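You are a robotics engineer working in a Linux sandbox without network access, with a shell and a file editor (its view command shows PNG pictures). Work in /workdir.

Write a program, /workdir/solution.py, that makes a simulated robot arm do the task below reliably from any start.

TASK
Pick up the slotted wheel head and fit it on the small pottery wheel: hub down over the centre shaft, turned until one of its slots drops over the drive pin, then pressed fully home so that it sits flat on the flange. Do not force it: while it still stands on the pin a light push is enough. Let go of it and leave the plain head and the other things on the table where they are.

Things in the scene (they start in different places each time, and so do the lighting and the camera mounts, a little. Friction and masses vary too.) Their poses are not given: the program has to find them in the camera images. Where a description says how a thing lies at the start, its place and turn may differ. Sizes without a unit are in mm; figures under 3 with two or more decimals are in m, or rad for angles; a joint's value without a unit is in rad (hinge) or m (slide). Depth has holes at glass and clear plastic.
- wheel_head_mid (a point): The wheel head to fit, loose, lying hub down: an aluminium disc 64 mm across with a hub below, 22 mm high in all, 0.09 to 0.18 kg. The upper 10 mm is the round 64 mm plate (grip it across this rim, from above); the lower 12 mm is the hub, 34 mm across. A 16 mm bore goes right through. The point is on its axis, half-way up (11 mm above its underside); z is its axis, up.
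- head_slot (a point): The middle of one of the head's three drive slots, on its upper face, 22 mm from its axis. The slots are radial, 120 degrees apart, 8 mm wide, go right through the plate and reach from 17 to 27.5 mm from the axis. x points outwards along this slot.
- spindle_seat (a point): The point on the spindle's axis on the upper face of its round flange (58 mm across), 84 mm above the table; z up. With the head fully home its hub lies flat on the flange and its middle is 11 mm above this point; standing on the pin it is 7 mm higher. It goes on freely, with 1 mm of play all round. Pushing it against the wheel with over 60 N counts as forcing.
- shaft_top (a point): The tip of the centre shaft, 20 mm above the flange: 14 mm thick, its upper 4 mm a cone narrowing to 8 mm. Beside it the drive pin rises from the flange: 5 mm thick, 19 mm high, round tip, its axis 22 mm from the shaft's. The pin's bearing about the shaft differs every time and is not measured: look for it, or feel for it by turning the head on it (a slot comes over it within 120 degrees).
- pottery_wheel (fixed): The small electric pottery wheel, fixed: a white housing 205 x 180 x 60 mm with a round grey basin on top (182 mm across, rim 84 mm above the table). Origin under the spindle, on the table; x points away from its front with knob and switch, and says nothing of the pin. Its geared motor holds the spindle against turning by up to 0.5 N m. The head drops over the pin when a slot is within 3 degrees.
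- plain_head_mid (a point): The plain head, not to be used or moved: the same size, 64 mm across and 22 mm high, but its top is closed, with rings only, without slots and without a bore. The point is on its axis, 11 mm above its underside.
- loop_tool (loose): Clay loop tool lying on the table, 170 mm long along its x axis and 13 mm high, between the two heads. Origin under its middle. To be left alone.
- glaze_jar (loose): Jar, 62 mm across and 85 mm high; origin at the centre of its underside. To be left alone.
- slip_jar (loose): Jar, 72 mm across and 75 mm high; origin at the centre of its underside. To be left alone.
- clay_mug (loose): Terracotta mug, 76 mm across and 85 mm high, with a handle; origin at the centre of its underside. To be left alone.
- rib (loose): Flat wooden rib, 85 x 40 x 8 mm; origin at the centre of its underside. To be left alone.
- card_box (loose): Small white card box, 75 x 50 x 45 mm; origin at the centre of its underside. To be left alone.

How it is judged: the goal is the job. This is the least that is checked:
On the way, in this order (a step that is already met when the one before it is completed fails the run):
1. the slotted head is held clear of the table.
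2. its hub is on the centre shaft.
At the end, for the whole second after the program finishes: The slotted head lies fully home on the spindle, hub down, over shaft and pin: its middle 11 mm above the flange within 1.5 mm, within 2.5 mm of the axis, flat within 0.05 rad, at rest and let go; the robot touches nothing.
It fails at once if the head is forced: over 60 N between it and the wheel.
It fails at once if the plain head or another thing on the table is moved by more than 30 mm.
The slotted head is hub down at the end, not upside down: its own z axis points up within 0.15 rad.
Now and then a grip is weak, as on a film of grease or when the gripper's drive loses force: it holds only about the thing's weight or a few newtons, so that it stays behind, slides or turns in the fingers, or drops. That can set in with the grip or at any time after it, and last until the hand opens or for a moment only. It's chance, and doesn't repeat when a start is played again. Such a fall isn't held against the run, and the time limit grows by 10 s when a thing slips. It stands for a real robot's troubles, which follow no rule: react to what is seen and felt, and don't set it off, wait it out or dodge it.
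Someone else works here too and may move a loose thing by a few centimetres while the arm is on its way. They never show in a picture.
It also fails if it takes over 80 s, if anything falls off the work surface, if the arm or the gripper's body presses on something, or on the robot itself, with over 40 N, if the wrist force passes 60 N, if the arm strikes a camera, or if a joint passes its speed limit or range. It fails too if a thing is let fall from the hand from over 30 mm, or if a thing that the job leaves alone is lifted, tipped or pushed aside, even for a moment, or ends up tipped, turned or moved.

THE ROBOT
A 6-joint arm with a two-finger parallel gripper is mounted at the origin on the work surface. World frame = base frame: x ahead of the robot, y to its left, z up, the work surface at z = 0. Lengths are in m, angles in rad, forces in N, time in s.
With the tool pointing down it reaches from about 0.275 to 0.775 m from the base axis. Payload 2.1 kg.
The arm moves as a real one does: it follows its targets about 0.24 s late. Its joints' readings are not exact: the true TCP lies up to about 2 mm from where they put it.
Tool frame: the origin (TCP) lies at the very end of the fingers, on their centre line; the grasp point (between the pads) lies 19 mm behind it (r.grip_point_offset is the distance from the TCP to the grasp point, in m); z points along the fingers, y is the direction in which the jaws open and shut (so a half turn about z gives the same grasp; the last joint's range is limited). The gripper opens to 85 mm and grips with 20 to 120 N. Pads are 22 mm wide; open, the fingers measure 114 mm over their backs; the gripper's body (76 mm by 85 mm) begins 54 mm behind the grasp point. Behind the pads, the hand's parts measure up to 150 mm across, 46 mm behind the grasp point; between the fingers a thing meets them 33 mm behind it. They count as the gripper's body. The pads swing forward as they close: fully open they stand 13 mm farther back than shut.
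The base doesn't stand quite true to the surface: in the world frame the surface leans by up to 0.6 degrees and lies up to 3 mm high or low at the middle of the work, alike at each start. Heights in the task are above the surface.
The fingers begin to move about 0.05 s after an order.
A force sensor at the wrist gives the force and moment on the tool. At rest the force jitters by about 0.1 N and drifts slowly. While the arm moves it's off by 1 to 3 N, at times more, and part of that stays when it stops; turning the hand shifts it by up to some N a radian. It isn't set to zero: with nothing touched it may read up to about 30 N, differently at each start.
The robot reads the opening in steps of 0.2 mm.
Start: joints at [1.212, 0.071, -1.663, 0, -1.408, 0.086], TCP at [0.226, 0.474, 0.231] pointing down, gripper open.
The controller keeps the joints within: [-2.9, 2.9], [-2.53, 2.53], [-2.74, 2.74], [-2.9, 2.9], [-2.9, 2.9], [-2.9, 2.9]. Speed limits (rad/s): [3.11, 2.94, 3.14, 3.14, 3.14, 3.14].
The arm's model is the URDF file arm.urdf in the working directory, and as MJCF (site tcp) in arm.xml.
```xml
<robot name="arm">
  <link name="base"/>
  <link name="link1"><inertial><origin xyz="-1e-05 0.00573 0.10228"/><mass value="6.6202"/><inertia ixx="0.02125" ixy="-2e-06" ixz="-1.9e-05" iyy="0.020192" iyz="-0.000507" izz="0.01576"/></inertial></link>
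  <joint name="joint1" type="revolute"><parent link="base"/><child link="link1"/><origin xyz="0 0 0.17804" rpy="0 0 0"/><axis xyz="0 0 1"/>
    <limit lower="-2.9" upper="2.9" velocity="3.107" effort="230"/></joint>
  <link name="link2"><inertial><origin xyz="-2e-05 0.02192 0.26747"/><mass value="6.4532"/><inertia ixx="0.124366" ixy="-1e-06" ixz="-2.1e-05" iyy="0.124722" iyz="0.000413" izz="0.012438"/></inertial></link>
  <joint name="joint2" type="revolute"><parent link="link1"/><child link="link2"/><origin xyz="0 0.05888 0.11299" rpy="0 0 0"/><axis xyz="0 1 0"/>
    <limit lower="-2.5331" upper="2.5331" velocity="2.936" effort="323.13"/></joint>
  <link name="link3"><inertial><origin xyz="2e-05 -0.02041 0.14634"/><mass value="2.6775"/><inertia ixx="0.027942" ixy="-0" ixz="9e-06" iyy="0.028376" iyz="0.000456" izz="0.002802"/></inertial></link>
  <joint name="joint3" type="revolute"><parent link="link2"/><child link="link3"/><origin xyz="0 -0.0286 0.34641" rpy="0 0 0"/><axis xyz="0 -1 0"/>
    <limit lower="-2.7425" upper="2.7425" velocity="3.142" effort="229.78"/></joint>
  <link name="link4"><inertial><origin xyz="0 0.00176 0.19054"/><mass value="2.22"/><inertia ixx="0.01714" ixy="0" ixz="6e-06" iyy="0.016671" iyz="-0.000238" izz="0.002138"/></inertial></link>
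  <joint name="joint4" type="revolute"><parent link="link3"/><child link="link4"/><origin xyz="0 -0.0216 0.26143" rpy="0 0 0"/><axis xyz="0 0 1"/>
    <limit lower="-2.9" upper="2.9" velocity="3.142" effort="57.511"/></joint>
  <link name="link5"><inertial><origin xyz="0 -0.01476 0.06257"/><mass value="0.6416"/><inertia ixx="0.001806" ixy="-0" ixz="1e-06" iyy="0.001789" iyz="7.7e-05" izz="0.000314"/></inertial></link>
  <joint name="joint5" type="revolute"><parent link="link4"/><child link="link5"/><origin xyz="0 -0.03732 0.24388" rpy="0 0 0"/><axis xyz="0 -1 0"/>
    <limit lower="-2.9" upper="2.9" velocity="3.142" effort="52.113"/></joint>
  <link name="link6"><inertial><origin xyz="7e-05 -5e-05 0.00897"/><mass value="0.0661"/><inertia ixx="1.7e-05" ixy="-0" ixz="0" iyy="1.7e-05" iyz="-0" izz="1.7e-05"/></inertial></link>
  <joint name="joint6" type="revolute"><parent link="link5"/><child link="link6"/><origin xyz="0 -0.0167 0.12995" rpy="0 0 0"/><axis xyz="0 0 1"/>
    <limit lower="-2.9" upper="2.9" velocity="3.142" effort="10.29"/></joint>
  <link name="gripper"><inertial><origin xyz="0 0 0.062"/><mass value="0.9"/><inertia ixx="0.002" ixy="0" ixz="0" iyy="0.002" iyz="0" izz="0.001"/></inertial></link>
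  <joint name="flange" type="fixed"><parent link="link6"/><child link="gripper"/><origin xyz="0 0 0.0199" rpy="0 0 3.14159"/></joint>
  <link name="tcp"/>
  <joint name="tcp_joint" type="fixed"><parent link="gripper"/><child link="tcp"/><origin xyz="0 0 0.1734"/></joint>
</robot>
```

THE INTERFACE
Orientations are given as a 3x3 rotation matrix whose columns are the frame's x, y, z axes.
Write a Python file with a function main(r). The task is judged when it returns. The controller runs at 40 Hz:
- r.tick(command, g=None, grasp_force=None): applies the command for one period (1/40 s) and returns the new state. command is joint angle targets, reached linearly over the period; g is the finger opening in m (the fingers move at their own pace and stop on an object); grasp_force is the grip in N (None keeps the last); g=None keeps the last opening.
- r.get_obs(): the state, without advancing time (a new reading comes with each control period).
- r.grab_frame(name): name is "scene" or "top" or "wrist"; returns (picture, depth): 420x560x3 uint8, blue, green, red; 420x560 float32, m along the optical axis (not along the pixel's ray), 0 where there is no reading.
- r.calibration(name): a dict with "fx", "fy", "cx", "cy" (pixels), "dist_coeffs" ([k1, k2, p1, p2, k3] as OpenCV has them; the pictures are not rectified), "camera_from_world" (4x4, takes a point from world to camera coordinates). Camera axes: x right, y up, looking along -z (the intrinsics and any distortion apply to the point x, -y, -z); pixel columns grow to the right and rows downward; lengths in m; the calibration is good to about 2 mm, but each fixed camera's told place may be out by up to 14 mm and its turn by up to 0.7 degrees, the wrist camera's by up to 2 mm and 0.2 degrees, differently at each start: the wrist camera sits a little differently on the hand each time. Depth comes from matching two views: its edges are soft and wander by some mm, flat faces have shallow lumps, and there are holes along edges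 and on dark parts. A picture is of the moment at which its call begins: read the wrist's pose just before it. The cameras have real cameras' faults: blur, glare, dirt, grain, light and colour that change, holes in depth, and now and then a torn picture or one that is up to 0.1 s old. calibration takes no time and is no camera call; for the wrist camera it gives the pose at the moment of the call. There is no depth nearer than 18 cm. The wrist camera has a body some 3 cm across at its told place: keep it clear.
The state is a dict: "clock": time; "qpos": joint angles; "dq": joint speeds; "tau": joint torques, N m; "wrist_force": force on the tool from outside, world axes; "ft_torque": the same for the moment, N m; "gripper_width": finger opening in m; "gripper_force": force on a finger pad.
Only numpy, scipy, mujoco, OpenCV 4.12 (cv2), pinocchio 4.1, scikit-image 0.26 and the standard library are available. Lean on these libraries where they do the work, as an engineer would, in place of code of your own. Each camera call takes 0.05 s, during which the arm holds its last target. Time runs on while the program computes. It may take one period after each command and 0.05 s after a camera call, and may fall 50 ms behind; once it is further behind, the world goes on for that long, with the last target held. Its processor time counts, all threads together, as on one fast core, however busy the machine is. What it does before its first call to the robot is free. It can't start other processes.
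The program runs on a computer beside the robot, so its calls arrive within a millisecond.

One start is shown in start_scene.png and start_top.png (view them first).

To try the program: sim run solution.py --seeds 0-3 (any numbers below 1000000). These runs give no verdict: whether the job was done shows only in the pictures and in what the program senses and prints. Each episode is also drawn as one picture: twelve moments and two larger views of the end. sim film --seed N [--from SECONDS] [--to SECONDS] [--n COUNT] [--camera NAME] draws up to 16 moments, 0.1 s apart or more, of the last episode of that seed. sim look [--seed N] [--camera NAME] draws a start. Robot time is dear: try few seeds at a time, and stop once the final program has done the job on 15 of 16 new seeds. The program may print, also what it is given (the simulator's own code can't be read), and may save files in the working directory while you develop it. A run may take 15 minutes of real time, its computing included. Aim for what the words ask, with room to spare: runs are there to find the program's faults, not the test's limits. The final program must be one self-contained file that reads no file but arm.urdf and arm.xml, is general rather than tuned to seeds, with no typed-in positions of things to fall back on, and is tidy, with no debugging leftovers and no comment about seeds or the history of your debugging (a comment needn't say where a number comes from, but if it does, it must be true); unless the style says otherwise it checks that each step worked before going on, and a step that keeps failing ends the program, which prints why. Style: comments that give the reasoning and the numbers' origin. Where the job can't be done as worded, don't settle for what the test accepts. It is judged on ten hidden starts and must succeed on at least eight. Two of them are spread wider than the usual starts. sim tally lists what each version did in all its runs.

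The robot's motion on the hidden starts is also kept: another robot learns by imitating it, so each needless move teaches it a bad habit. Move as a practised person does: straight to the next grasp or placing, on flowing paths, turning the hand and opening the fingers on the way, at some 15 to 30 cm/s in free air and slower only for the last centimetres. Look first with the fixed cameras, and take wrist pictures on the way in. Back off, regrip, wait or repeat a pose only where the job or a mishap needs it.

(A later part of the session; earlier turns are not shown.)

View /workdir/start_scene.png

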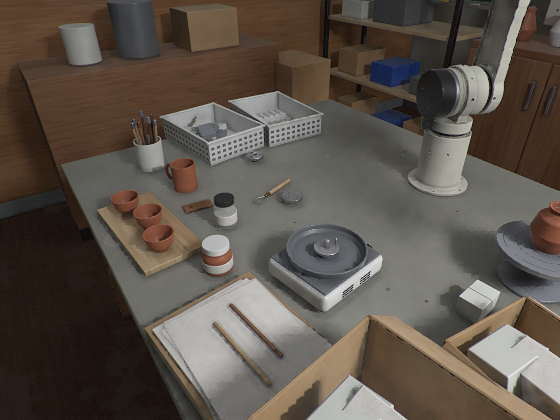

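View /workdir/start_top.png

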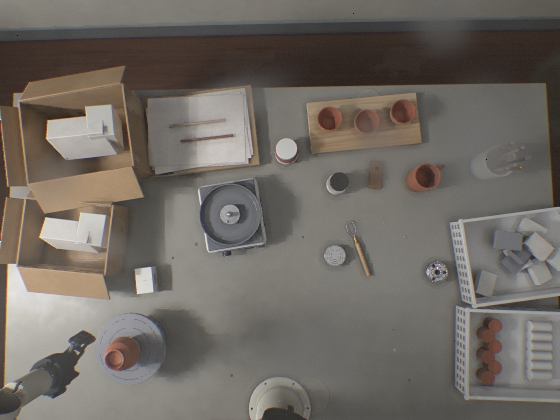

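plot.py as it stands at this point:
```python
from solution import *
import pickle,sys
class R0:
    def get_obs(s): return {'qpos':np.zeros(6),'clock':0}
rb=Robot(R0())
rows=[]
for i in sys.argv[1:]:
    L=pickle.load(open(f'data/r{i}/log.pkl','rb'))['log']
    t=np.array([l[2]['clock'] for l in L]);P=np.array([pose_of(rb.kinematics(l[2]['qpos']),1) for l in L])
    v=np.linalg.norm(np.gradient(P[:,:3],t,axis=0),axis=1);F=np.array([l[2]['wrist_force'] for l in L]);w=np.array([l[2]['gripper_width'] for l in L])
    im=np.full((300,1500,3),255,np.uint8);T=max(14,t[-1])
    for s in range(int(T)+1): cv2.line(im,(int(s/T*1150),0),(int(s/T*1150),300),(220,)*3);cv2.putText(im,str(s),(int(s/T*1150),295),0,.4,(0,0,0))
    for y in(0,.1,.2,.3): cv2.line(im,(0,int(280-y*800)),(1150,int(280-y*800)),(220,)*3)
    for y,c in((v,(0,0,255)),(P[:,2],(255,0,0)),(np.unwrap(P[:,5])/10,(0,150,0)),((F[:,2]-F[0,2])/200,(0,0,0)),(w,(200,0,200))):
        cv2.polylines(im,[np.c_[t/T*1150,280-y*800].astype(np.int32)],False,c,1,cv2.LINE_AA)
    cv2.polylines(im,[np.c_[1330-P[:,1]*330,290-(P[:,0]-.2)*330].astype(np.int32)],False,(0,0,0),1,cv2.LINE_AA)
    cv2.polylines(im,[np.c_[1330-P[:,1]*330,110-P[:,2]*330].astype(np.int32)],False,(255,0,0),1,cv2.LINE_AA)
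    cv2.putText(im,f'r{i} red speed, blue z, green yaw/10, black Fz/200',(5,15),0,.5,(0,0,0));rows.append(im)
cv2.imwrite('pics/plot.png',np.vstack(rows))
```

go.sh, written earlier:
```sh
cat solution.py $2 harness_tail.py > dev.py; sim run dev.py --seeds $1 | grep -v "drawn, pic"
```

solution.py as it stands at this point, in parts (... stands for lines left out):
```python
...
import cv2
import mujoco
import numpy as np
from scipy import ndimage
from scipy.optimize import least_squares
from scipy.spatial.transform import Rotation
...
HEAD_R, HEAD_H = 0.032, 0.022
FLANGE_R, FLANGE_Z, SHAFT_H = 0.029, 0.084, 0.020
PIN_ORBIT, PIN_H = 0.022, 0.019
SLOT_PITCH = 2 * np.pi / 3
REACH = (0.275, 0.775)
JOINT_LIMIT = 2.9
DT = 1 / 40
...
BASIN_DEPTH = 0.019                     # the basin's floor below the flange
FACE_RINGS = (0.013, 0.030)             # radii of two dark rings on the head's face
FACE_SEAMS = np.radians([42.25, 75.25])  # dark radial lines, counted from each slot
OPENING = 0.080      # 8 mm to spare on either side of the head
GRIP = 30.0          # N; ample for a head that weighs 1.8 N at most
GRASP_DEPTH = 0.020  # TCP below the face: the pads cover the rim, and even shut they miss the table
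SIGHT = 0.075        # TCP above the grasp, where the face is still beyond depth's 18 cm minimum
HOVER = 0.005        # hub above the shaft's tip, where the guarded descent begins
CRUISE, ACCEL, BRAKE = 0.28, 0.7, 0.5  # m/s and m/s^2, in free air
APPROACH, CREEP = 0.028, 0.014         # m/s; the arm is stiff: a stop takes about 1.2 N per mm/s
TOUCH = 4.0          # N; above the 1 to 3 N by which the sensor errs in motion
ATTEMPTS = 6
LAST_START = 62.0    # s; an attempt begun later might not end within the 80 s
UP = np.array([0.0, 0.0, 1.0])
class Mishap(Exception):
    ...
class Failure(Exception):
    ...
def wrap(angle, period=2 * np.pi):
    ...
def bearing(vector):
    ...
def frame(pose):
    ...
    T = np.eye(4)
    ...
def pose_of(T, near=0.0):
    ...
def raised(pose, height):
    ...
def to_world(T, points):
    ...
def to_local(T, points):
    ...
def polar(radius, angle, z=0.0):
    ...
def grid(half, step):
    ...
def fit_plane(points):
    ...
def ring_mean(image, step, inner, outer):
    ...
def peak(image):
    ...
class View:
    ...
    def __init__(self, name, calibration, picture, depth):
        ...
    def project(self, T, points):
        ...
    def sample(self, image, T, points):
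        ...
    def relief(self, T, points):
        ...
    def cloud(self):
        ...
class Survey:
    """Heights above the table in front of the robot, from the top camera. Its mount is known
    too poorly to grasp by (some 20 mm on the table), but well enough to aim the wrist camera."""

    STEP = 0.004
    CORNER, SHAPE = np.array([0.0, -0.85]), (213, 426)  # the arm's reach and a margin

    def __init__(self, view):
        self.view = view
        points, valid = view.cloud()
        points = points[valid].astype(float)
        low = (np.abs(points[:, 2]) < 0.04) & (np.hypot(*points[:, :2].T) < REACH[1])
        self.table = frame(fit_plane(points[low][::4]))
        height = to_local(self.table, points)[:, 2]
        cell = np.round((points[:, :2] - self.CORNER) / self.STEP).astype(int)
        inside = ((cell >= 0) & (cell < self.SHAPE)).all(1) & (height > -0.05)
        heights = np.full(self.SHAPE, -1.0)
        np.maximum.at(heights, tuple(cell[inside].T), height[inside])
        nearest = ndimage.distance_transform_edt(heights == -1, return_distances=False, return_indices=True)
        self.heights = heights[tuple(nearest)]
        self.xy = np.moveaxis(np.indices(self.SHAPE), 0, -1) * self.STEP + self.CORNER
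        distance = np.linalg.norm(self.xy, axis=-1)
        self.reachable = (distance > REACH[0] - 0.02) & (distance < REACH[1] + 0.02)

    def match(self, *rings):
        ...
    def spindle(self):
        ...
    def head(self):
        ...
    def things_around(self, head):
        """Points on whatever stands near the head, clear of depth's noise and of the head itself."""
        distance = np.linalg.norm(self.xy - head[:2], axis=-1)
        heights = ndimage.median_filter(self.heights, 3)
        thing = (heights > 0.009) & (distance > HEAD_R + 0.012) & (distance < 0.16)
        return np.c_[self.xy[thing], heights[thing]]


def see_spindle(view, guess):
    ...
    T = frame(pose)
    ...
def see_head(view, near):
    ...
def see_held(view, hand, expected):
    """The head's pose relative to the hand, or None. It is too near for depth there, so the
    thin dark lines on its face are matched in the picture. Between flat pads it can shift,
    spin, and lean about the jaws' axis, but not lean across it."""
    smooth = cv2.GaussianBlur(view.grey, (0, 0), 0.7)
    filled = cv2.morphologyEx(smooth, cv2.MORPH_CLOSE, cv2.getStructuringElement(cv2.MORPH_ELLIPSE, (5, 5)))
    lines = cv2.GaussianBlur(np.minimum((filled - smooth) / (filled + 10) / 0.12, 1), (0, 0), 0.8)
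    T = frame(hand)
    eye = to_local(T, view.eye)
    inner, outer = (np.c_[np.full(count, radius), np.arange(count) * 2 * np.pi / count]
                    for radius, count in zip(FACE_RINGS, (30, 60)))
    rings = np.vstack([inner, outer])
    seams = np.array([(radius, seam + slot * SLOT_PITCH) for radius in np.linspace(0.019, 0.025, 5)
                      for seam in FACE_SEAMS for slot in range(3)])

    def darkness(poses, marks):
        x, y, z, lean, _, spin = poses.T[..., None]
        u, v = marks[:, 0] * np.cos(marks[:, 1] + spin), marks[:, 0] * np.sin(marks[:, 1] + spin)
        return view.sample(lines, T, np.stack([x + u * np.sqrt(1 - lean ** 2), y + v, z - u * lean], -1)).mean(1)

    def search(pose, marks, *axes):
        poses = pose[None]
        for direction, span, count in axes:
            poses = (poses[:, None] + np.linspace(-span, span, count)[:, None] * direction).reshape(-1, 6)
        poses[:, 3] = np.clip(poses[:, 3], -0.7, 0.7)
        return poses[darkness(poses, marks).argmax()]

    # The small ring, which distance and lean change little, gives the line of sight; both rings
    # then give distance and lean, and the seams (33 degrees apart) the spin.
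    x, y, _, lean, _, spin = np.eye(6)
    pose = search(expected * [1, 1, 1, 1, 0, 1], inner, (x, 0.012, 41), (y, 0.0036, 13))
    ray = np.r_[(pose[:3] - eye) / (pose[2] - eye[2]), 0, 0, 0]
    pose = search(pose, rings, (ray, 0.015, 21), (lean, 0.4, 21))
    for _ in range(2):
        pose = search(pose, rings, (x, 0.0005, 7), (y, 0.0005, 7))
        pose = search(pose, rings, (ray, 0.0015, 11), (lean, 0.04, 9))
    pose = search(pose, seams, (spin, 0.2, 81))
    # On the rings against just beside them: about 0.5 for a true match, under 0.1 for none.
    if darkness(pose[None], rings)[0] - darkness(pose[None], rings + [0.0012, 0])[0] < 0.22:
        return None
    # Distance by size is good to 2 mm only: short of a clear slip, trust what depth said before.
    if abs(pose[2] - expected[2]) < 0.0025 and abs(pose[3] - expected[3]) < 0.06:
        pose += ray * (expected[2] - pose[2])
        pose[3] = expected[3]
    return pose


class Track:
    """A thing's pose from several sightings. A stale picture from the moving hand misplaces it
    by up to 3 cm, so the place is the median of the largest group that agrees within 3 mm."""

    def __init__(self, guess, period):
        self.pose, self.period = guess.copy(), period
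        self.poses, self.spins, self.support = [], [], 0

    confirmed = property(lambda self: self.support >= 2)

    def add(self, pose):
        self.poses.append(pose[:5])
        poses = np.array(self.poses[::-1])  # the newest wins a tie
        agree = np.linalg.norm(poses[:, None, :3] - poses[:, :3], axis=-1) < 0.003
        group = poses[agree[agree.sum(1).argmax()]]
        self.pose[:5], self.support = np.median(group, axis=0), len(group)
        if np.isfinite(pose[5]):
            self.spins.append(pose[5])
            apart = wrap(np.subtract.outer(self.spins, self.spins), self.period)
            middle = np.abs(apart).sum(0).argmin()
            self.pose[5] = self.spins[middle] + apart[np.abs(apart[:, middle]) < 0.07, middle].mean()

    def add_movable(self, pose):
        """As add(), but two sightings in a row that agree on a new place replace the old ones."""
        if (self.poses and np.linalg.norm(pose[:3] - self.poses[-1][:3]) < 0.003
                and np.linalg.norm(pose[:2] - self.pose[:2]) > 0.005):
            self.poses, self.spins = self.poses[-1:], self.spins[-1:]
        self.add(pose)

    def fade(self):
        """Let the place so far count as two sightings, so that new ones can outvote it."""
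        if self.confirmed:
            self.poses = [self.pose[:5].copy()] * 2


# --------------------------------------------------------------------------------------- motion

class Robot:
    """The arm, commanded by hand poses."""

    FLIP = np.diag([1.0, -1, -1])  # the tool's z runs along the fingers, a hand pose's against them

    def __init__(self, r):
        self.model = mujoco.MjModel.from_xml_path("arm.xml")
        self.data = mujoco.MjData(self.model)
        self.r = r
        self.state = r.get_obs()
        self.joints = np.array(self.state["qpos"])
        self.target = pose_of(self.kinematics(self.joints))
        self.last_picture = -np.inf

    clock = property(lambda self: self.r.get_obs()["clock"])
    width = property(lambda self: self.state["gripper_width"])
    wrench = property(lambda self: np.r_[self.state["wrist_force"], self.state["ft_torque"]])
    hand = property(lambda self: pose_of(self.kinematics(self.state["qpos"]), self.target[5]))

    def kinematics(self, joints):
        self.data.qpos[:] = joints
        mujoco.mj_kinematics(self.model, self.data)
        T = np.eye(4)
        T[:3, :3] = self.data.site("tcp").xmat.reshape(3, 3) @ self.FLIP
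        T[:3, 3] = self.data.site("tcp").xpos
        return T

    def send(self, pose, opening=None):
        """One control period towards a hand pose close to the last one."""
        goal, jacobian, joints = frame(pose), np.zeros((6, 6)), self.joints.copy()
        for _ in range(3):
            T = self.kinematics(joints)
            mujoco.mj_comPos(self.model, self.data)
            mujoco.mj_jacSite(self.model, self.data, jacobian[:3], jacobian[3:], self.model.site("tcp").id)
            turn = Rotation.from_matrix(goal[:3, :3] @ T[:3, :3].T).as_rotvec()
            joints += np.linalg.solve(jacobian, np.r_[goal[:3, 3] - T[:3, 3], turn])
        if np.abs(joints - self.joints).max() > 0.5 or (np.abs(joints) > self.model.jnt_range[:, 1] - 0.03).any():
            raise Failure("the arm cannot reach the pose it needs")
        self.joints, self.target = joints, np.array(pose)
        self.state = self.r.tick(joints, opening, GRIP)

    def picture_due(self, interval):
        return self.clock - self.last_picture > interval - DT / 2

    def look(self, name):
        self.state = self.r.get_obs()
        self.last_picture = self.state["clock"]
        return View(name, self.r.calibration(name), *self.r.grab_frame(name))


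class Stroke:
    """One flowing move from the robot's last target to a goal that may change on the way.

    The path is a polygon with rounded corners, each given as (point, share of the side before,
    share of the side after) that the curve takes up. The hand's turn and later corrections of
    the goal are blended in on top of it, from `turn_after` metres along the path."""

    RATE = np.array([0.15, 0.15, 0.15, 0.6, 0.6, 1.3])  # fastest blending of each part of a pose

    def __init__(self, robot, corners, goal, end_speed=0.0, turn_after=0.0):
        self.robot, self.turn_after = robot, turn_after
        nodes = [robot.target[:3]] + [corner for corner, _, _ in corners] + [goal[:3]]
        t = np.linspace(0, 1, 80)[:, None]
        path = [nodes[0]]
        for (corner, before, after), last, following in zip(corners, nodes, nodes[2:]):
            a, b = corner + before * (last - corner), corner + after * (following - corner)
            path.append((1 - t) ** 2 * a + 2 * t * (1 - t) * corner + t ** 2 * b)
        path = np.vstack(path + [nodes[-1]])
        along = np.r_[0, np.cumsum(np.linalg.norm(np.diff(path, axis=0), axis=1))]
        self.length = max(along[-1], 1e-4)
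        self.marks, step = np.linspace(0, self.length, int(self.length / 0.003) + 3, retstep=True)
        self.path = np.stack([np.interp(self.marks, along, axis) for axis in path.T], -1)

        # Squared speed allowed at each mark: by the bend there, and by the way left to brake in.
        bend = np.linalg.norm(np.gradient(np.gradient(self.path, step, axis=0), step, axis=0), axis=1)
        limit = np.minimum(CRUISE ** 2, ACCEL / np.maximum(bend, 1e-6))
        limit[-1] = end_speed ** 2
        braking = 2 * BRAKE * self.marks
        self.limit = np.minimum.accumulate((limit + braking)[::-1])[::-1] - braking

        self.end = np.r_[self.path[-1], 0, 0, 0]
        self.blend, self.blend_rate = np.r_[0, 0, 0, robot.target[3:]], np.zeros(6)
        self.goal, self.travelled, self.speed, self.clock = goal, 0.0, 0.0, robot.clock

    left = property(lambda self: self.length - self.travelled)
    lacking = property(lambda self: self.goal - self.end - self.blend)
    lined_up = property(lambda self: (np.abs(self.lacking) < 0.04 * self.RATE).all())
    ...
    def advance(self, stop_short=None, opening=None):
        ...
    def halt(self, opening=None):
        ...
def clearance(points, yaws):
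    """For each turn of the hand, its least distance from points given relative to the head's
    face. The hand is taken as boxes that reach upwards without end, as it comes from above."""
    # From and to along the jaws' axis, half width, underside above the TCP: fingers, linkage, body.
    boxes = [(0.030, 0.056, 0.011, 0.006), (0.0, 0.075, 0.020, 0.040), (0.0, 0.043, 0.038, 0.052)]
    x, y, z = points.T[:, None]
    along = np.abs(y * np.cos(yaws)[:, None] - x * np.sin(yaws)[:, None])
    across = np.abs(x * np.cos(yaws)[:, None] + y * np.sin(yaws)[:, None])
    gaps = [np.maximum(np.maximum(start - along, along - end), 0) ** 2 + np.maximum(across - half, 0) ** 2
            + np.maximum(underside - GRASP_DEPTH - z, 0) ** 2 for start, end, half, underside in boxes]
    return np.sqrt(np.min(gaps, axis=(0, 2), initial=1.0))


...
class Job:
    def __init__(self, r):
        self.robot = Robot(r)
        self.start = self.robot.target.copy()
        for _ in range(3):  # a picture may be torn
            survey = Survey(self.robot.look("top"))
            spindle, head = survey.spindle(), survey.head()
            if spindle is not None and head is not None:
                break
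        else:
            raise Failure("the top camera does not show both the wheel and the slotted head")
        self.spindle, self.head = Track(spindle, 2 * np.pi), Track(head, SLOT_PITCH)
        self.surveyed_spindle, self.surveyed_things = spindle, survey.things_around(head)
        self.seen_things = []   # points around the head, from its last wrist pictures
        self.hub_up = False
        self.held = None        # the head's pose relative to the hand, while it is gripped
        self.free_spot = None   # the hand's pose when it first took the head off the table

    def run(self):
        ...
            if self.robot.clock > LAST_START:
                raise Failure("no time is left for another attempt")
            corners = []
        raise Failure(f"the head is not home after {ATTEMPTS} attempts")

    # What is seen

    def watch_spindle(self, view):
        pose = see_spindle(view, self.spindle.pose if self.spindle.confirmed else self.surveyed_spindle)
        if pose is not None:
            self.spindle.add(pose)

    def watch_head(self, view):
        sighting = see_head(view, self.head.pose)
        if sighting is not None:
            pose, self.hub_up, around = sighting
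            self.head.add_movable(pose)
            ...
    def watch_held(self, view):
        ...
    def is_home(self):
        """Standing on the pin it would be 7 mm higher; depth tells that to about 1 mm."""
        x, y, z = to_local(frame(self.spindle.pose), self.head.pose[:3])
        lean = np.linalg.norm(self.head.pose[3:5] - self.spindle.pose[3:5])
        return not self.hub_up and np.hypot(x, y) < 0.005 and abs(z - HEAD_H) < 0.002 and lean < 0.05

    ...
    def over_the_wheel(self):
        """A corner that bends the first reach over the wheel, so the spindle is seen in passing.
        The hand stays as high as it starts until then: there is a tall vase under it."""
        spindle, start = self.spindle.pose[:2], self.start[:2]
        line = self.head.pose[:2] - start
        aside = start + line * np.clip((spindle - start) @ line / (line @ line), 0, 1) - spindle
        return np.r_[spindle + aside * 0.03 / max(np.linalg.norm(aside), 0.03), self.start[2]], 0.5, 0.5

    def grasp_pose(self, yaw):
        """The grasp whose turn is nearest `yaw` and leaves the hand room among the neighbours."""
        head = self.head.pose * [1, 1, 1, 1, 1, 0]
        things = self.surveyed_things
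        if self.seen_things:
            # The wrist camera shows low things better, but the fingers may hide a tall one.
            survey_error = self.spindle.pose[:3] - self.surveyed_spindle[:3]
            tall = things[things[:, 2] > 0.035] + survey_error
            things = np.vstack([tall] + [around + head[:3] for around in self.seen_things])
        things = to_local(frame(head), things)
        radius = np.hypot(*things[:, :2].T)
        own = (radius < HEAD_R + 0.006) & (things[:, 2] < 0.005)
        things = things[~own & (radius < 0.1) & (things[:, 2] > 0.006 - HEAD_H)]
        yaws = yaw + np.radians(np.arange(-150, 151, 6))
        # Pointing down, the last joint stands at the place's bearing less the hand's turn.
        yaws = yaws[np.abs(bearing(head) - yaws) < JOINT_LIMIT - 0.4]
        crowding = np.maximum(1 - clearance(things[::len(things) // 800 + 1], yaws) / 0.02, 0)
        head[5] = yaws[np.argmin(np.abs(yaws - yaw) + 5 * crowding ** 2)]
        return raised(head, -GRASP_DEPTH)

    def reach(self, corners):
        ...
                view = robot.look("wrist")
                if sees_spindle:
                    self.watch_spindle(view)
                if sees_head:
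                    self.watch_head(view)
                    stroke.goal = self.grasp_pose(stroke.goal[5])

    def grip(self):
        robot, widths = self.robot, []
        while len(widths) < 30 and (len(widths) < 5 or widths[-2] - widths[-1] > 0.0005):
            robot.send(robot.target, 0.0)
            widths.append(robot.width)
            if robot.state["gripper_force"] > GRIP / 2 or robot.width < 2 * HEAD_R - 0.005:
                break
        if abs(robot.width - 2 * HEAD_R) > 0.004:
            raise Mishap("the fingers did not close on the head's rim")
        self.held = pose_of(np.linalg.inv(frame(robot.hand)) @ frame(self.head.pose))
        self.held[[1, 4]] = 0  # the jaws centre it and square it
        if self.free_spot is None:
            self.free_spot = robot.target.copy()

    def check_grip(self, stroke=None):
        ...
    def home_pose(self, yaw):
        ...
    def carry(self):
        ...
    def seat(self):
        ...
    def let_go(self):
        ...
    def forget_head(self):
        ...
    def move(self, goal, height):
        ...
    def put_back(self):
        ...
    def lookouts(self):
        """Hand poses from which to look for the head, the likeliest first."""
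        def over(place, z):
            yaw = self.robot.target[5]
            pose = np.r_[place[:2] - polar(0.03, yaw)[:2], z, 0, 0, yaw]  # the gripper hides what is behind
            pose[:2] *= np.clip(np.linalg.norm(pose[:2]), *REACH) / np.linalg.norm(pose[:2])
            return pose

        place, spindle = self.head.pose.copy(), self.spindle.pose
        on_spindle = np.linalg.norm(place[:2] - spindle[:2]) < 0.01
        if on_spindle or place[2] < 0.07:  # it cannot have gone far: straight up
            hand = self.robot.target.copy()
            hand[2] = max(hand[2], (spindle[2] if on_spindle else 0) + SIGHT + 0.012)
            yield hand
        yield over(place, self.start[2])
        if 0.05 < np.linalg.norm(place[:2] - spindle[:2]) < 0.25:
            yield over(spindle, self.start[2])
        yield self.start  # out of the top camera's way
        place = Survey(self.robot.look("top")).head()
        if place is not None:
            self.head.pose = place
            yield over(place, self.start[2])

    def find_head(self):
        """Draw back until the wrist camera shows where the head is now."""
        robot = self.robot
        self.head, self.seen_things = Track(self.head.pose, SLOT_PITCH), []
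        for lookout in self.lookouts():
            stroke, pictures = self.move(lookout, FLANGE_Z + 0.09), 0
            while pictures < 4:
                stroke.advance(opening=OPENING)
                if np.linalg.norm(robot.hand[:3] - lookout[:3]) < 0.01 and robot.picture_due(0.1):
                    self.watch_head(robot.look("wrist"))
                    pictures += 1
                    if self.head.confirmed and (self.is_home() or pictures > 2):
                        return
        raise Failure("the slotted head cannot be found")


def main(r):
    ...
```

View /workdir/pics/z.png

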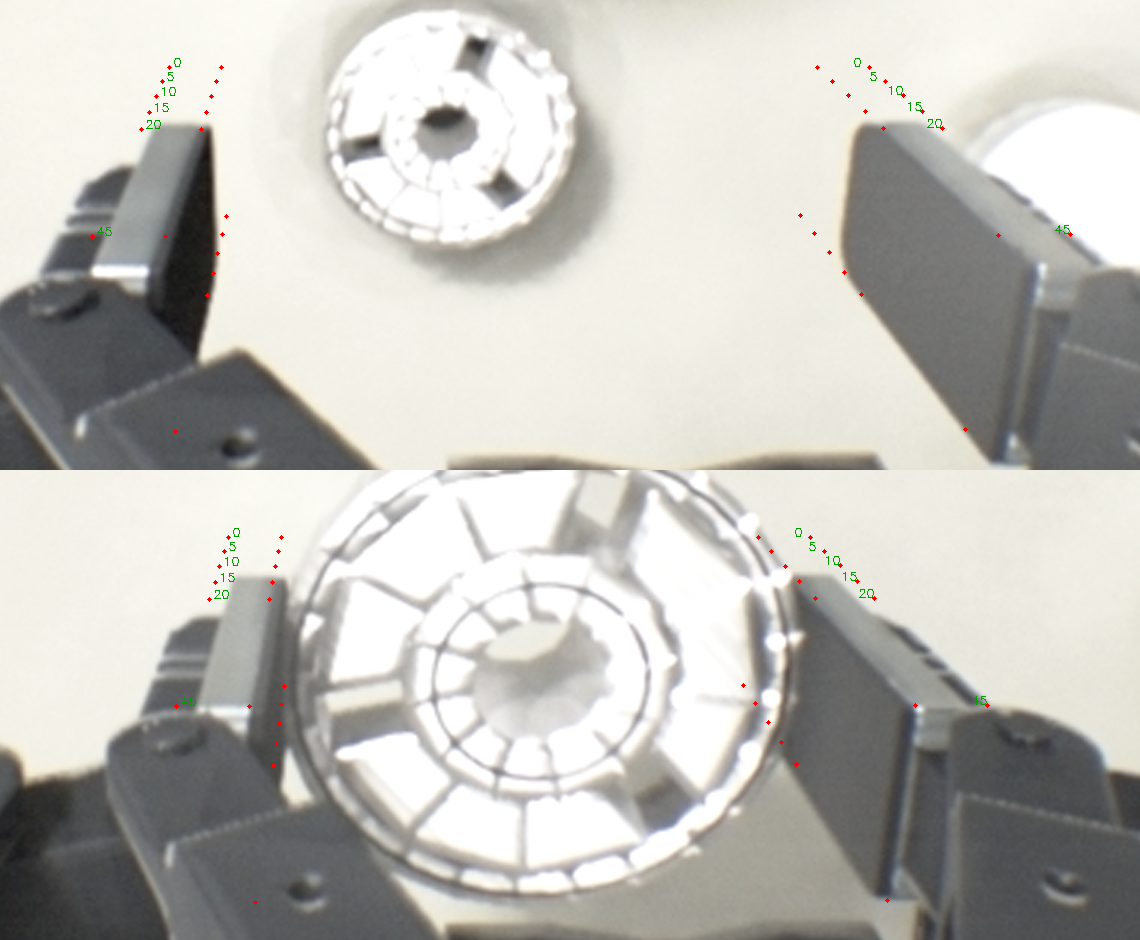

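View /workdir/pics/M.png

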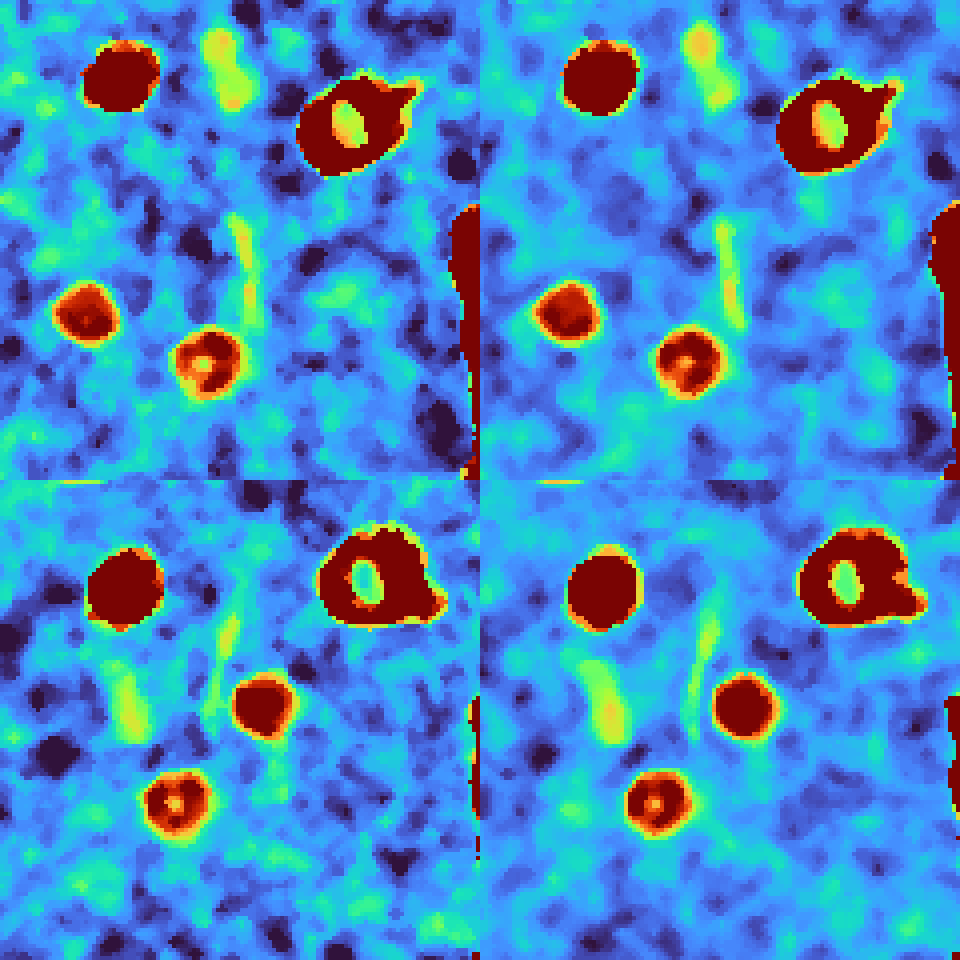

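```bash
cd /workdir; python3 - <<'E'
s=open('solution.py').read()
def rep(a,b):
    global s
    assert s.count(a)==1,(s.count(a),a)
    s=s.replace(a,b)
rep('''    def __init__(self, view):
        self.view = view
        points, valid = view.cloud()
''','''    def __init__(self, views):
        # The median of several pictures lessens the noise, and drops a torn picture and most holes.
        self.view = view = views[0]
        view.depth = np.median([each.depth for each in views], axis=0)
        view.grey = np.median([each.grey for each in views], axis=0)
        points, valid = view.cloud()
''')
rep('''        """Points on whatever stands near the head, clear of depth's noise and of the head itself."""
''','''        """Points on whatever stands near the head. Depth flattens thin things from so far away,
        so all that rises out of its noise is taken to be at least as high as the loop tool."""
''')
rep('''(heights > 0.009) & (distance > HEAD_R + 0.012) & (distance < 0.16)
        return np.c_[self.xy[thing], heights[thing]]''','''(heights > 0.007) & (distance > HEAD_R + 0.012) & (distance < 0.16)
        return np.c_[self.xy[thing], np.maximum(heights[thing], 0.013)]''')
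rep("< 0.04 * self.RATE","< 0.08 * self.RATE")
rep('''    face. The hand is taken as boxes that reach upwards without end, as it comes from above."""
    # From and to along the jaws' axis, half width, underside above the TCP: fingers, linkage, body.
    boxes = [(0.030, 0.056, 0.011, 0.006), (0.0, 0.075, 0.020, 0.040), (0.0, 0.043, 0.038, 0.052)]
''','''    face. The hand is taken as boxes that reach upwards without end, as it comes from above.
    Heights are known better than outlines, so room underneath counts double."""
    # From and to along the jaws' axis, half width, and underside above the TCP.
    boxes = [(0.030, 0.040, 0.011, 0.006),  # fingers on the head
             (0.038, 0.056, 0.011, 0.010),  # fingers open
             (0.000, 0.075, 0.020, 0.040),  # linkage
             (0.000, 0.043, 0.038, 0.052)]  # body
''')
rep("+ np.maximum(underside - GRASP_DEPTH - z, 0) ** 2 for","+ (2 * np.maximum(underside - GRASP_DEPTH - z, 0)) ** 2 for")
rep('''        for _ in range(3):  # a picture may be torn
            survey = Survey(self.robot.look("top"))
''','''        for _ in range(3):
            survey = self.survey()
''')
rep('''        self.surveyed_spindle, self.surveyed_things = spindle, survey.things_around(head)
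''','''        self.surveyed_spindle, self.surveyed_head = spindle, head
        self.surveyed_things = survey.things_around(head)
''')
rep('''    def watch_spindle(self, view):
        pose = see_spindle(view, self.spindle.pose if self.spindle.confirmed else self.surveyed_spindle)
        if pose is not None:
            self.spindle.add(pose)
''','''    def survey(self):
        return Survey([self.robot.look("top") for _ in range(3)])

    def survey_error(self):
        """What the top camera is out by, as the wrist camera's view of the spindle shows."""
        return (self.spindle.pose - self.surveyed_spindle) * [1, 1, 1, 1, 1, 0] * self.spindle.confirmed

    def watch_spindle(self, view):
        pose = see_spindle(view, self.surveyed_spindle + self.survey_error())
        if pose is not None:
            self.spindle.add(pose)
''')
a=s.index("    def grasp_pose(");b=s.index("    def grip(self)")
s=s[:a]+'''    def neighbours(self):
        """Points on the things beside the head, relative to its face."""
        head = self.head.pose * [1, 1, 1, 1, 1, 0]
        things = self.surveyed_things + self.survey_error()[:3]
        if self.seen_things:
            # The wrist camera shows low things better, but the fingers may hide a tall one.
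            tall = things[self.surveyed_things[:, 2] > 0.035]
            things = np.vstack([tall] + [around + head[:3] for around in self.seen_things])
        things = to_local(frame(head), things)
        radius = np.hypot(*things[:, :2].T)
        own = (radius < HEAD_R + 0.006) & (things[:, 2] < 0.005)
        things = things[~own & (radius < 0.1) & (things[:, 2] > 0.006 - HEAD_H)]
        return things[::len(things) // 800 + 1]

    def plan_grasp(self, yaw, enough):
        """The hand's pose for the grasp, and the height above it at which to wait, if need be,
        clear of the neighbours. The head is round, so any turn will do: `yaw` is kept if it
        leaves `enough` room, and else traded against room up to 25 mm."""
        things = self.neighbours()
        # Pointing down, the last joint stands at the place's bearing less the hand's turn.
        middle, span = bearing(self.head.pose), JOINT_LIMIT - 0.4
        yaw = np.clip(yaw, middle - span, middle + span)
        if clearance(things, np.array([yaw]))[0] < enough:
            yaws = middle + np.arange(-span, span, 0.1)
            crowding = np.maximum(1 - clearance(things, yaws) / 0.025, 0)
            yaw = yaws[np.argmin(np.abs(yaws - yaw) + 4 * crowding ** 2)]
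        wait = np.clip(things[:, 2].max(initial=0) + GRASP_DEPTH + 0.01, SIGHT, 0.11)
        return raised(np.r_[self.head.pose[:5], yaw], -GRASP_DEPTH), wait

    def reach(self, corners):
        """Come down around the head, following it with the wrist camera for as long as depth
        shows it, since someone may move it meanwhile."""
        robot = self.robot
        if self.hub_up:
            raise Failure("the head lies upside down, and this program cannot turn it over")
        # If the camera's side faces the wheel, the spindle will be in sight during the carry.
        yaw = bearing(self.spindle.pose - self.head.pose) if corners else robot.target[5]
        goal, wait = self.plan_grasp(yaw, 0.025 if corners else 0.01)
        rise = np.clip(robot.target[2] - goal[2], wait, 0.16)
        stroke = Stroke(robot, corners + [(raised(goal, rise)[:3], 0.45, 1 - 0.06 / rise)], goal)
        deadline, zero = robot.clock + stroke.length / CRUISE + 5, robot.wrench
        # The fingers need 0.15 s to arrive, in which the hand covers most of the last 3 mm.
        while not (stroke.done and np.linalg.norm(robot.hand[:3] - stroke.goal[:3]) < 0.003):
            stroke.advance(None if self.head.confirmed and stroke.lined_up else wait, OPENING)
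            hand = robot.hand
            above = hand[2] - stroke.goal[2]
            if np.linalg.norm((robot.wrench - zero)[:3]) > 3 * TOUCH:
                robot.send(raised(hand, 0.003))
                raise Mishap("the hand met something on the way to the head")
            if above > SIGHT:
                zero = zero + 0.1 * (robot.wrench - zero)  # the sensor's zero shifts as the hand turns
            if robot.clock > deadline:
                raise Mishap("the slotted head is not where it was expected")
            sees_spindle = corners and np.linalg.norm(hand[:2] - self.spindle.pose[:2]) < 0.17
            sees_head = np.linalg.norm(hand[:2] - stroke.goal[:2]) < 0.17
            if (sees_spindle or sees_head) and above > SIGHT - 0.015 and robot.picture_due(0.15):
                view = robot.look("wrist")
                if sees_spindle:
                    self.watch_spindle(view)
                    if not self.head.poses:
                        self.head.pose = self.surveyed_head + self.survey_error()
                if sees_head:
                    self.watch_head(view)
                stroke.goal, wait = self.plan_grasp(stroke.goal[5], 0.005)

'''+s[b:]
rep('place = Survey(self.robot.look("top")).head()','place = self.survey().head()')
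rep('''            self.head.pose = place
            yield over(place, self.start[2])''','''            self.head.pose = place + self.survey_error()
            yield over(self.head.pose, self.start[2])''')
rep("abs(z - HEAD_H) < 0.002 and","abs(z - HEAD_H) < 0.0025 and")
rep("lookout[:3]) < 0.01 and","lookout[:3]) < 0.006 and")
open('solution.py','w').write(s)
E
bash go.sh 1-12; python3 plot.py 11 12 13 14 15 16
```

View /workdir/pics/plot.png

```text
seed 1: ran (11.91 s, 0.06 s of it while the program computed)
  peaks (forces smoothed over 0.04 s; joint_speed as a share of its limit): {'wrist_N': 15.68, 'joint_speed': 0.35}
  printed:
    5.11 reach head [ 401.3 -279.3   26.6    0.6    0.2   24.5] n=7/9 up=False yaw=80
    5.31 grip held [  0.1   0.   18.7  -0.    0.  -55.3] gf 29
    8.03 carry held [ -0.4   2.   18.7  -0.    0.  -55.3] gf 33 sp [570.  191.7  86.1   0.6   0.5 319.2] n=5/6 pins [322. 320. 321. 326. 316. 317.] yaw=135
    9.43 seat held [ -0.4   2.   18.7  -0.    0.  -55.3] gf 34 rel [ 0.1  0.   0.  -0.  -0.   0. ]
    10.61 find_head head [570.1 192.  108.1   0.5   0.3 -40.3] n=2/2 up=False yaw=134 rel [-0.2 -0.  22. ] dspin 0.5
    10.6 s: the head is home
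    saved 12
seed 2: ran (14.01 s, 0.06 s of it while the program computed)
  peaks (forces smoothed over 0.04 s; joint_speed as a share of its limit): {'wrist_N': 14.16, 'joint_speed': 0.4}; upsets: ['wheel_head was moved 19 mm at 3.8 s']
  printed:
    7.08 reach head [ 573.8 -421.8   23.4    0.6   -0.1   47.9] n=5/6 up=False yaw=-65
    7.28 grip held [ -0.3   0.   18.6   0.1   0.  112.8] gf 31
    10.13 carry held [ -3.3  -0.3  18.6   0.1   0.  111.7] gf 33 sp [544.1 114.4  84.4   0.7   0.3  12.1] n=5/7 pins [10. 10. 12. 16. 14. 13. 12. 11. 10.] yaw=21
    11.53 seat held [ -3.3  -0.3  18.6   0.1   0.  111.7] gf 35 rel [ 0.1  0.   0.1 -0.   0.   0. ]
    12.71 find_head head [545.6 114.8 106.8   0.7   0.3  13.6] n=2/2 up=False yaw=20 rel [ 1.3  0.1 22.4] dspin 1.5
    12.7 s: the head is home
    saved 13
seed 3: ran (10.83 s, 0.16 s of it while the program computed)
  peaks (forces smoothed over 0.04 s; joint_speed as a share of its limit): {'wrist_N': 15.65, 'joint_speed': 0.42}; upsets: ['wheel_head was moved 25 mm at 2.8 s']
  printed:
    4.71 reach head [ 545.1 -177.2   26.     0.8    0.2   58. ] n=7/8 up=False yaw=102
    4.91 grip held [  0.2   0.   18.6  -0.    0.  -44.4] gf 29
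    6.96 carry held [ -0.3   0.4  18.6  -0.    0.  -45.5] gf 33 sp [526.8 107.4  87.6   0.8   0.5 222.6] n=6/6 pins [226. 224. 223. 222. 222. 219. 220. 224. 222. 223. 223.] yaw=148
    8.36 seat held [ -0.3   0.4  18.6  -0.    0.  -45.5] gf 34 rel [ 0.2  0.   0.1 -0.  -0.   0. ]
    9.53 find_head head [526.5 107.5 109.4   0.7   0.3 -15.9] n=2/2 up=False yaw=148 rel [ 0.5 -0.3 21.9] dspin 1.6
    9.5 s: the head is home
    saved 11
seed 4: ran (13.5 s)
  peaks (forces smoothed over 0.04 s; joint_speed as a share of its limit): {'wrist_N': 17.28, 'joint_speed': 0.4}
  printed:
    7.00 reach head [ 443.2 -233.5   24.3    0.8    0.2   21.9] n=20/20 up=False yaw=87
    7.20 grip held [  0.1   0.   18.7  -0.    0.  -64.9] gf 28
    9.62 carry held [ -0.9   0.3  18.7  -0.    0.  -65.2] gf 33 sp [613.6 141.   84.1   0.6   0.4  14.1] n=5/6 pins [12. 16. 15. 20. 20. 14. 14. 15.] yaw=79
    11.03 seat held [ -0.9   0.3  18.7  -0.    0.  -65.2] gf 34 rel [ 0.1 -0.   0.  -0.   0.   0. ]
    12.20 find_head head [613.7 141.7 106.    0.7   0.3  14.5] n=2/2 up=False yaw=79 rel [ 0.   0.5 21.9] dspin 0.4
    12.2 s: the head is home
    saved 14
seed 5: ran (10.7 s)
  peaks (forces smoothed over 0.04 s; joint_speed as a share of its limit): {'wrist_N': 18.15, 'joint_speed': 0.35}
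  printed:
    4.40 reach head [ 434.  -114.1   24.4    0.7    0.3  -30.5] n=5/8 up=False yaw=83
    4.60 grip held [   0.2    0.    18.7   -0.     0.  -113.1] gf 29
    6.83 carry held [  -0.3   -0.2   18.7   -0.     0.  -114.3] gf 33 sp [601.1 177.1  84.4   0.8   0.6 189.2] n=7/7 pins [188. 190. 187. 189. 182. 184. 194. 192. 190.] yaw=63
    8.22 seat held [  -0.3   -0.2   18.7   -0.     0.  -114.3] gf 34 rel [ 0.   0.   0.1 -0.   0.   0. ]
    9.40 find_head head [601.6 178.  107.1   0.5   0.3 -50.6] n=2/2 up=False yaw=63 rel [-0.2 -0.7 22.7] dspin 0.3
    9.4 s: the head is home
    saved 15
seed 6: ran (11.36 s, 0.11 s of it while the program computed)
  peaks (forces smoothed over 0.04 s; joint_speed as a share of its limit): {'wrist_N': 14.56, 'joint_speed': 0.35}
  printed:
    4.68 reach head [ 547.  -311.    26.8    0.8    0.2   37.2] n=4/6 up=False yaw=91
    4.88 grip held [  0.2   0.   18.5  -0.    0.  -53.6] gf 30
    7.43 carry held [ -0.6  -0.2  18.5  -0.    0.  -54.2] gf 33 sp [573.1 120.1  87.5   0.8   0.2 164.3] n=6/6 pins [165. 163. 164. 165. 162. 164. 170. 167. 166. 164.] yaw=98
    8.83 seat held [ -0.6  -0.2  18.5  -0.    0.  -54.2] gf 35 rel [ 0.1  0.   0.2 -0.  -0.  -0. ]
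    10.01 find_head head [573.4 120.5 109.5   0.8   0.4  45.1] n=2/2 up=False yaw=98 rel [ 0.2 -0.3 22. ] dspin 0.8
    10.0 s: the head is home
    saved 16
seed 7: ran (11.77 s)
  peaks (forces smoothed over 0.04 s; joint_speed as a share of its limit): {'wrist_N': 14.16, 'joint_speed': 0.51}
  printed:
    4.90 reach head [ 528.9 -332.4   24.1    0.8    0.2  -35.5] n=5/5 up=False yaw=94
    5.10 grip held [   0.2    0.    18.7   -0.     0.  -129.4] gf 30
    7.90 carry held [  -0.7    0.6   18.7   -0.     0.  -130. ] gf 33 sp [581.  187.7  84.3   0.5   0.4 273.9] n=6/7 pins [274. 276. 274. 276. 277. 270. 272. 272. 274. 274.] yaw=44
    9.30 seat held [  -0.7    0.6   18.7   -0.     0.  -130. ] gf 34 rel [ 0.1 -0.1  0.2 -0.   0.  -0. ]
    10.47 find_head head [581.5 188.2 107.1   0.7   0.4  35.2] n=2/2 up=False yaw=44 rel [-0.3  0.3 22.8] dspin 1.3
    10.5 s: the head is home
    saved 17
seed 8: ran (11.62 s)
  peaks (forces smoothed over 0.04 s; joint_speed as a share of its limit): {'wrist_N': 16.66, 'joint_speed': 0.5}; upsets: ['wheel_head was moved 16 mm at 3.1 s']
  printed:
    5.20 reach head [ 455.8 -170.8   26.6    0.5    0.4  -52.8] n=7/12 up=False yaw=65
    5.40 grip held [  -0.     0.    18.7   -0.     0.  -118.2] gf 29
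    7.75 carry held [  -0.4    1.    18.7   -0.     0.  -117.9] gf 33 sp [551.1 198.1  87.2   0.6   0.6 147.4] n=5/7 pins [150. 144. 148. 148. 145. 145. 153. 150. 148. 148.] yaw=25
    9.15 seat held [  -0.4    1.    18.7   -0.     0.  -117.9] gf 34 rel [ 0.2 -0.   0.  -0.   0.   0. ]
    10.32 find_head head [552.1 198.4 109.9   0.6   0.7  27.7] n=2/2 up=False yaw=25 rel [-0.6 -0.5 22.7] dspin 0.3
    10.3 s: the head is home
    saved 18
seed 9: ran (14.03 s, 0.11 s of it while the program computed)
  peaks (forces smoothed over 0.04 s; joint_speed as a share of its limit): {'wrist_N': 19.2, 'joint_speed': 0.38}; upsets: ['wheel_head was moved 22 mm at 3.5 s']
  printed:
    7.28 reach head [ 374.1 -285.    26.9    0.5   -0.    48.3] n=20/20 up=False yaw=66
    7.48 grip held [  0.    0.   18.8  -0.    0.  -17.6] gf 28
    10.13 carry held [ -0.7  -0.4  18.8  -0.    0.  -17.8] gf 33 sp [606.6 114.6  86.2   0.8   0.3  92. ] n=5/7 pins [91. 92. 90. 94. 91. 92. 92. 92. 92. 93.] yaw=110
    11.53 seat held [ -0.7  -0.4  18.8  -0.    0.  -17.8] gf 34 rel [ 0.1 -0.  -0.  -0.   0.   0. ]
    12.73 find_head head [606.6 115.5 108.    0.6   0.  -28.6] n=2/2 up=False yaw=110 rel [ 0.8  0.3 21.9] dspin -0.6
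    12.7 s: the head is home
    saved 21
seed 10: ran (10.5 s)
  peaks (forces smoothed over 0.04 s; joint_speed as a share of its limit): {'wrist_N': 16.52, 'joint_speed': 0.23}
  printed:
    4.28 reach head [ 440.1 -179.7   24.5    0.8    0.1   -1.2] n=3/3 up=False yaw=69
    4.47 grip held [  0.1   0.   18.7   0.    0.  -69.7] gf 29
    6.62 carry held [ -0.6   1.5  18.7   0.    0.  -70.6] gf 33 sp [612.9 104.   84.4   0.6   0.5 345.2] n=5/6 pins [348. 346. 344. 347. 347. 342. 342. 345.] yaw=56
    8.03 seat held [ -0.6   1.5  18.7   0.    0.  -70.6] gf 34 rel [ 0.   0.   0.1 -0.   0.   0. ]
    9.20 find_head head [613.1 105.2 106.4   0.8   0.2 -13.7] n=2/2 up=False yaw=56 rel [-0.2  0.9 22. ] dspin 1.1
    9.2 s: the head is home
    saved 19
seed 11: ran (10.72 s, 0.17 s of it while the program computed)
  peaks (forces smoothed over 0.04 s; joint_speed as a share of its limit): {'wrist_N': 14.61, 'joint_speed': 0.5}
  printed:
    4.47 reach head [ 629.7 -168.    23.4    0.5    0.2  -11.9] n=5/6 up=False yaw=107
    4.67 grip held [   0.2    0.    18.6   -0.     0.  -119.2] gf 30
    6.85 carry held [  -0.7   -0.2   18.6   -0.     0.  -119.5] gf 33 sp [532.7 138.2  85.6   0.5   0.4 210.1] n=6/7 pins [216. 212. 210. 210. 210. 208. 204. 210. 211. 210. 211.] yaw=90
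    8.25 seat held [  -0.7   -0.2   18.6   -0.     0.  -119.5] gf 34 rel [ 0.1 -0.   0.  -0.   0.   0. ]
    9.43 find_head head [533.8 139.  107.6   0.4   0.4 -28.3] n=2/2 up=False yaw=90 rel [-1. -0. 22.] dspin 1.7
    9.4 s: the head is home
    saved 20
seed 12: ran (11.8 s, 0.07 s of it while the program computed)
  peaks (forces smoothed over 0.04 s; joint_speed as a share of its limit): {'wrist_N': 14.43, 'joint_speed': 0.28}
  printed:
    4.97 reach head [ 594.3 -309.    24.7    0.7    0.2   -6.5] n=7/7 up=False yaw=70
    5.17 grip held [  0.1   0.   18.5  -0.    0.  -76.5] gf 30
    7.92 carry held [ -0.8   0.5  14.9  -0.6   0.  -81.3] gf 38 sp [544.3 192.9  86.1   0.6   0.4 288.4] n=4/6 pins [287. 290. 287. 286. 291. 289. 288. 288.] yaw=130
    9.32 seat held [ -0.8   0.5  14.9  -0.6   0.  -81.3] gf 39 rel [ 0.1  0.1 -0.  -0.  -0.   0. ]
    10.50 find_head head [543.6 193.6 108.4   0.7   0.3  49.1] n=2/2 up=False yaw=130 rel [-0.8 -0.7 22.2] dspin 0.7
    10.5 s: the head is home
    saved 22
12 run
```

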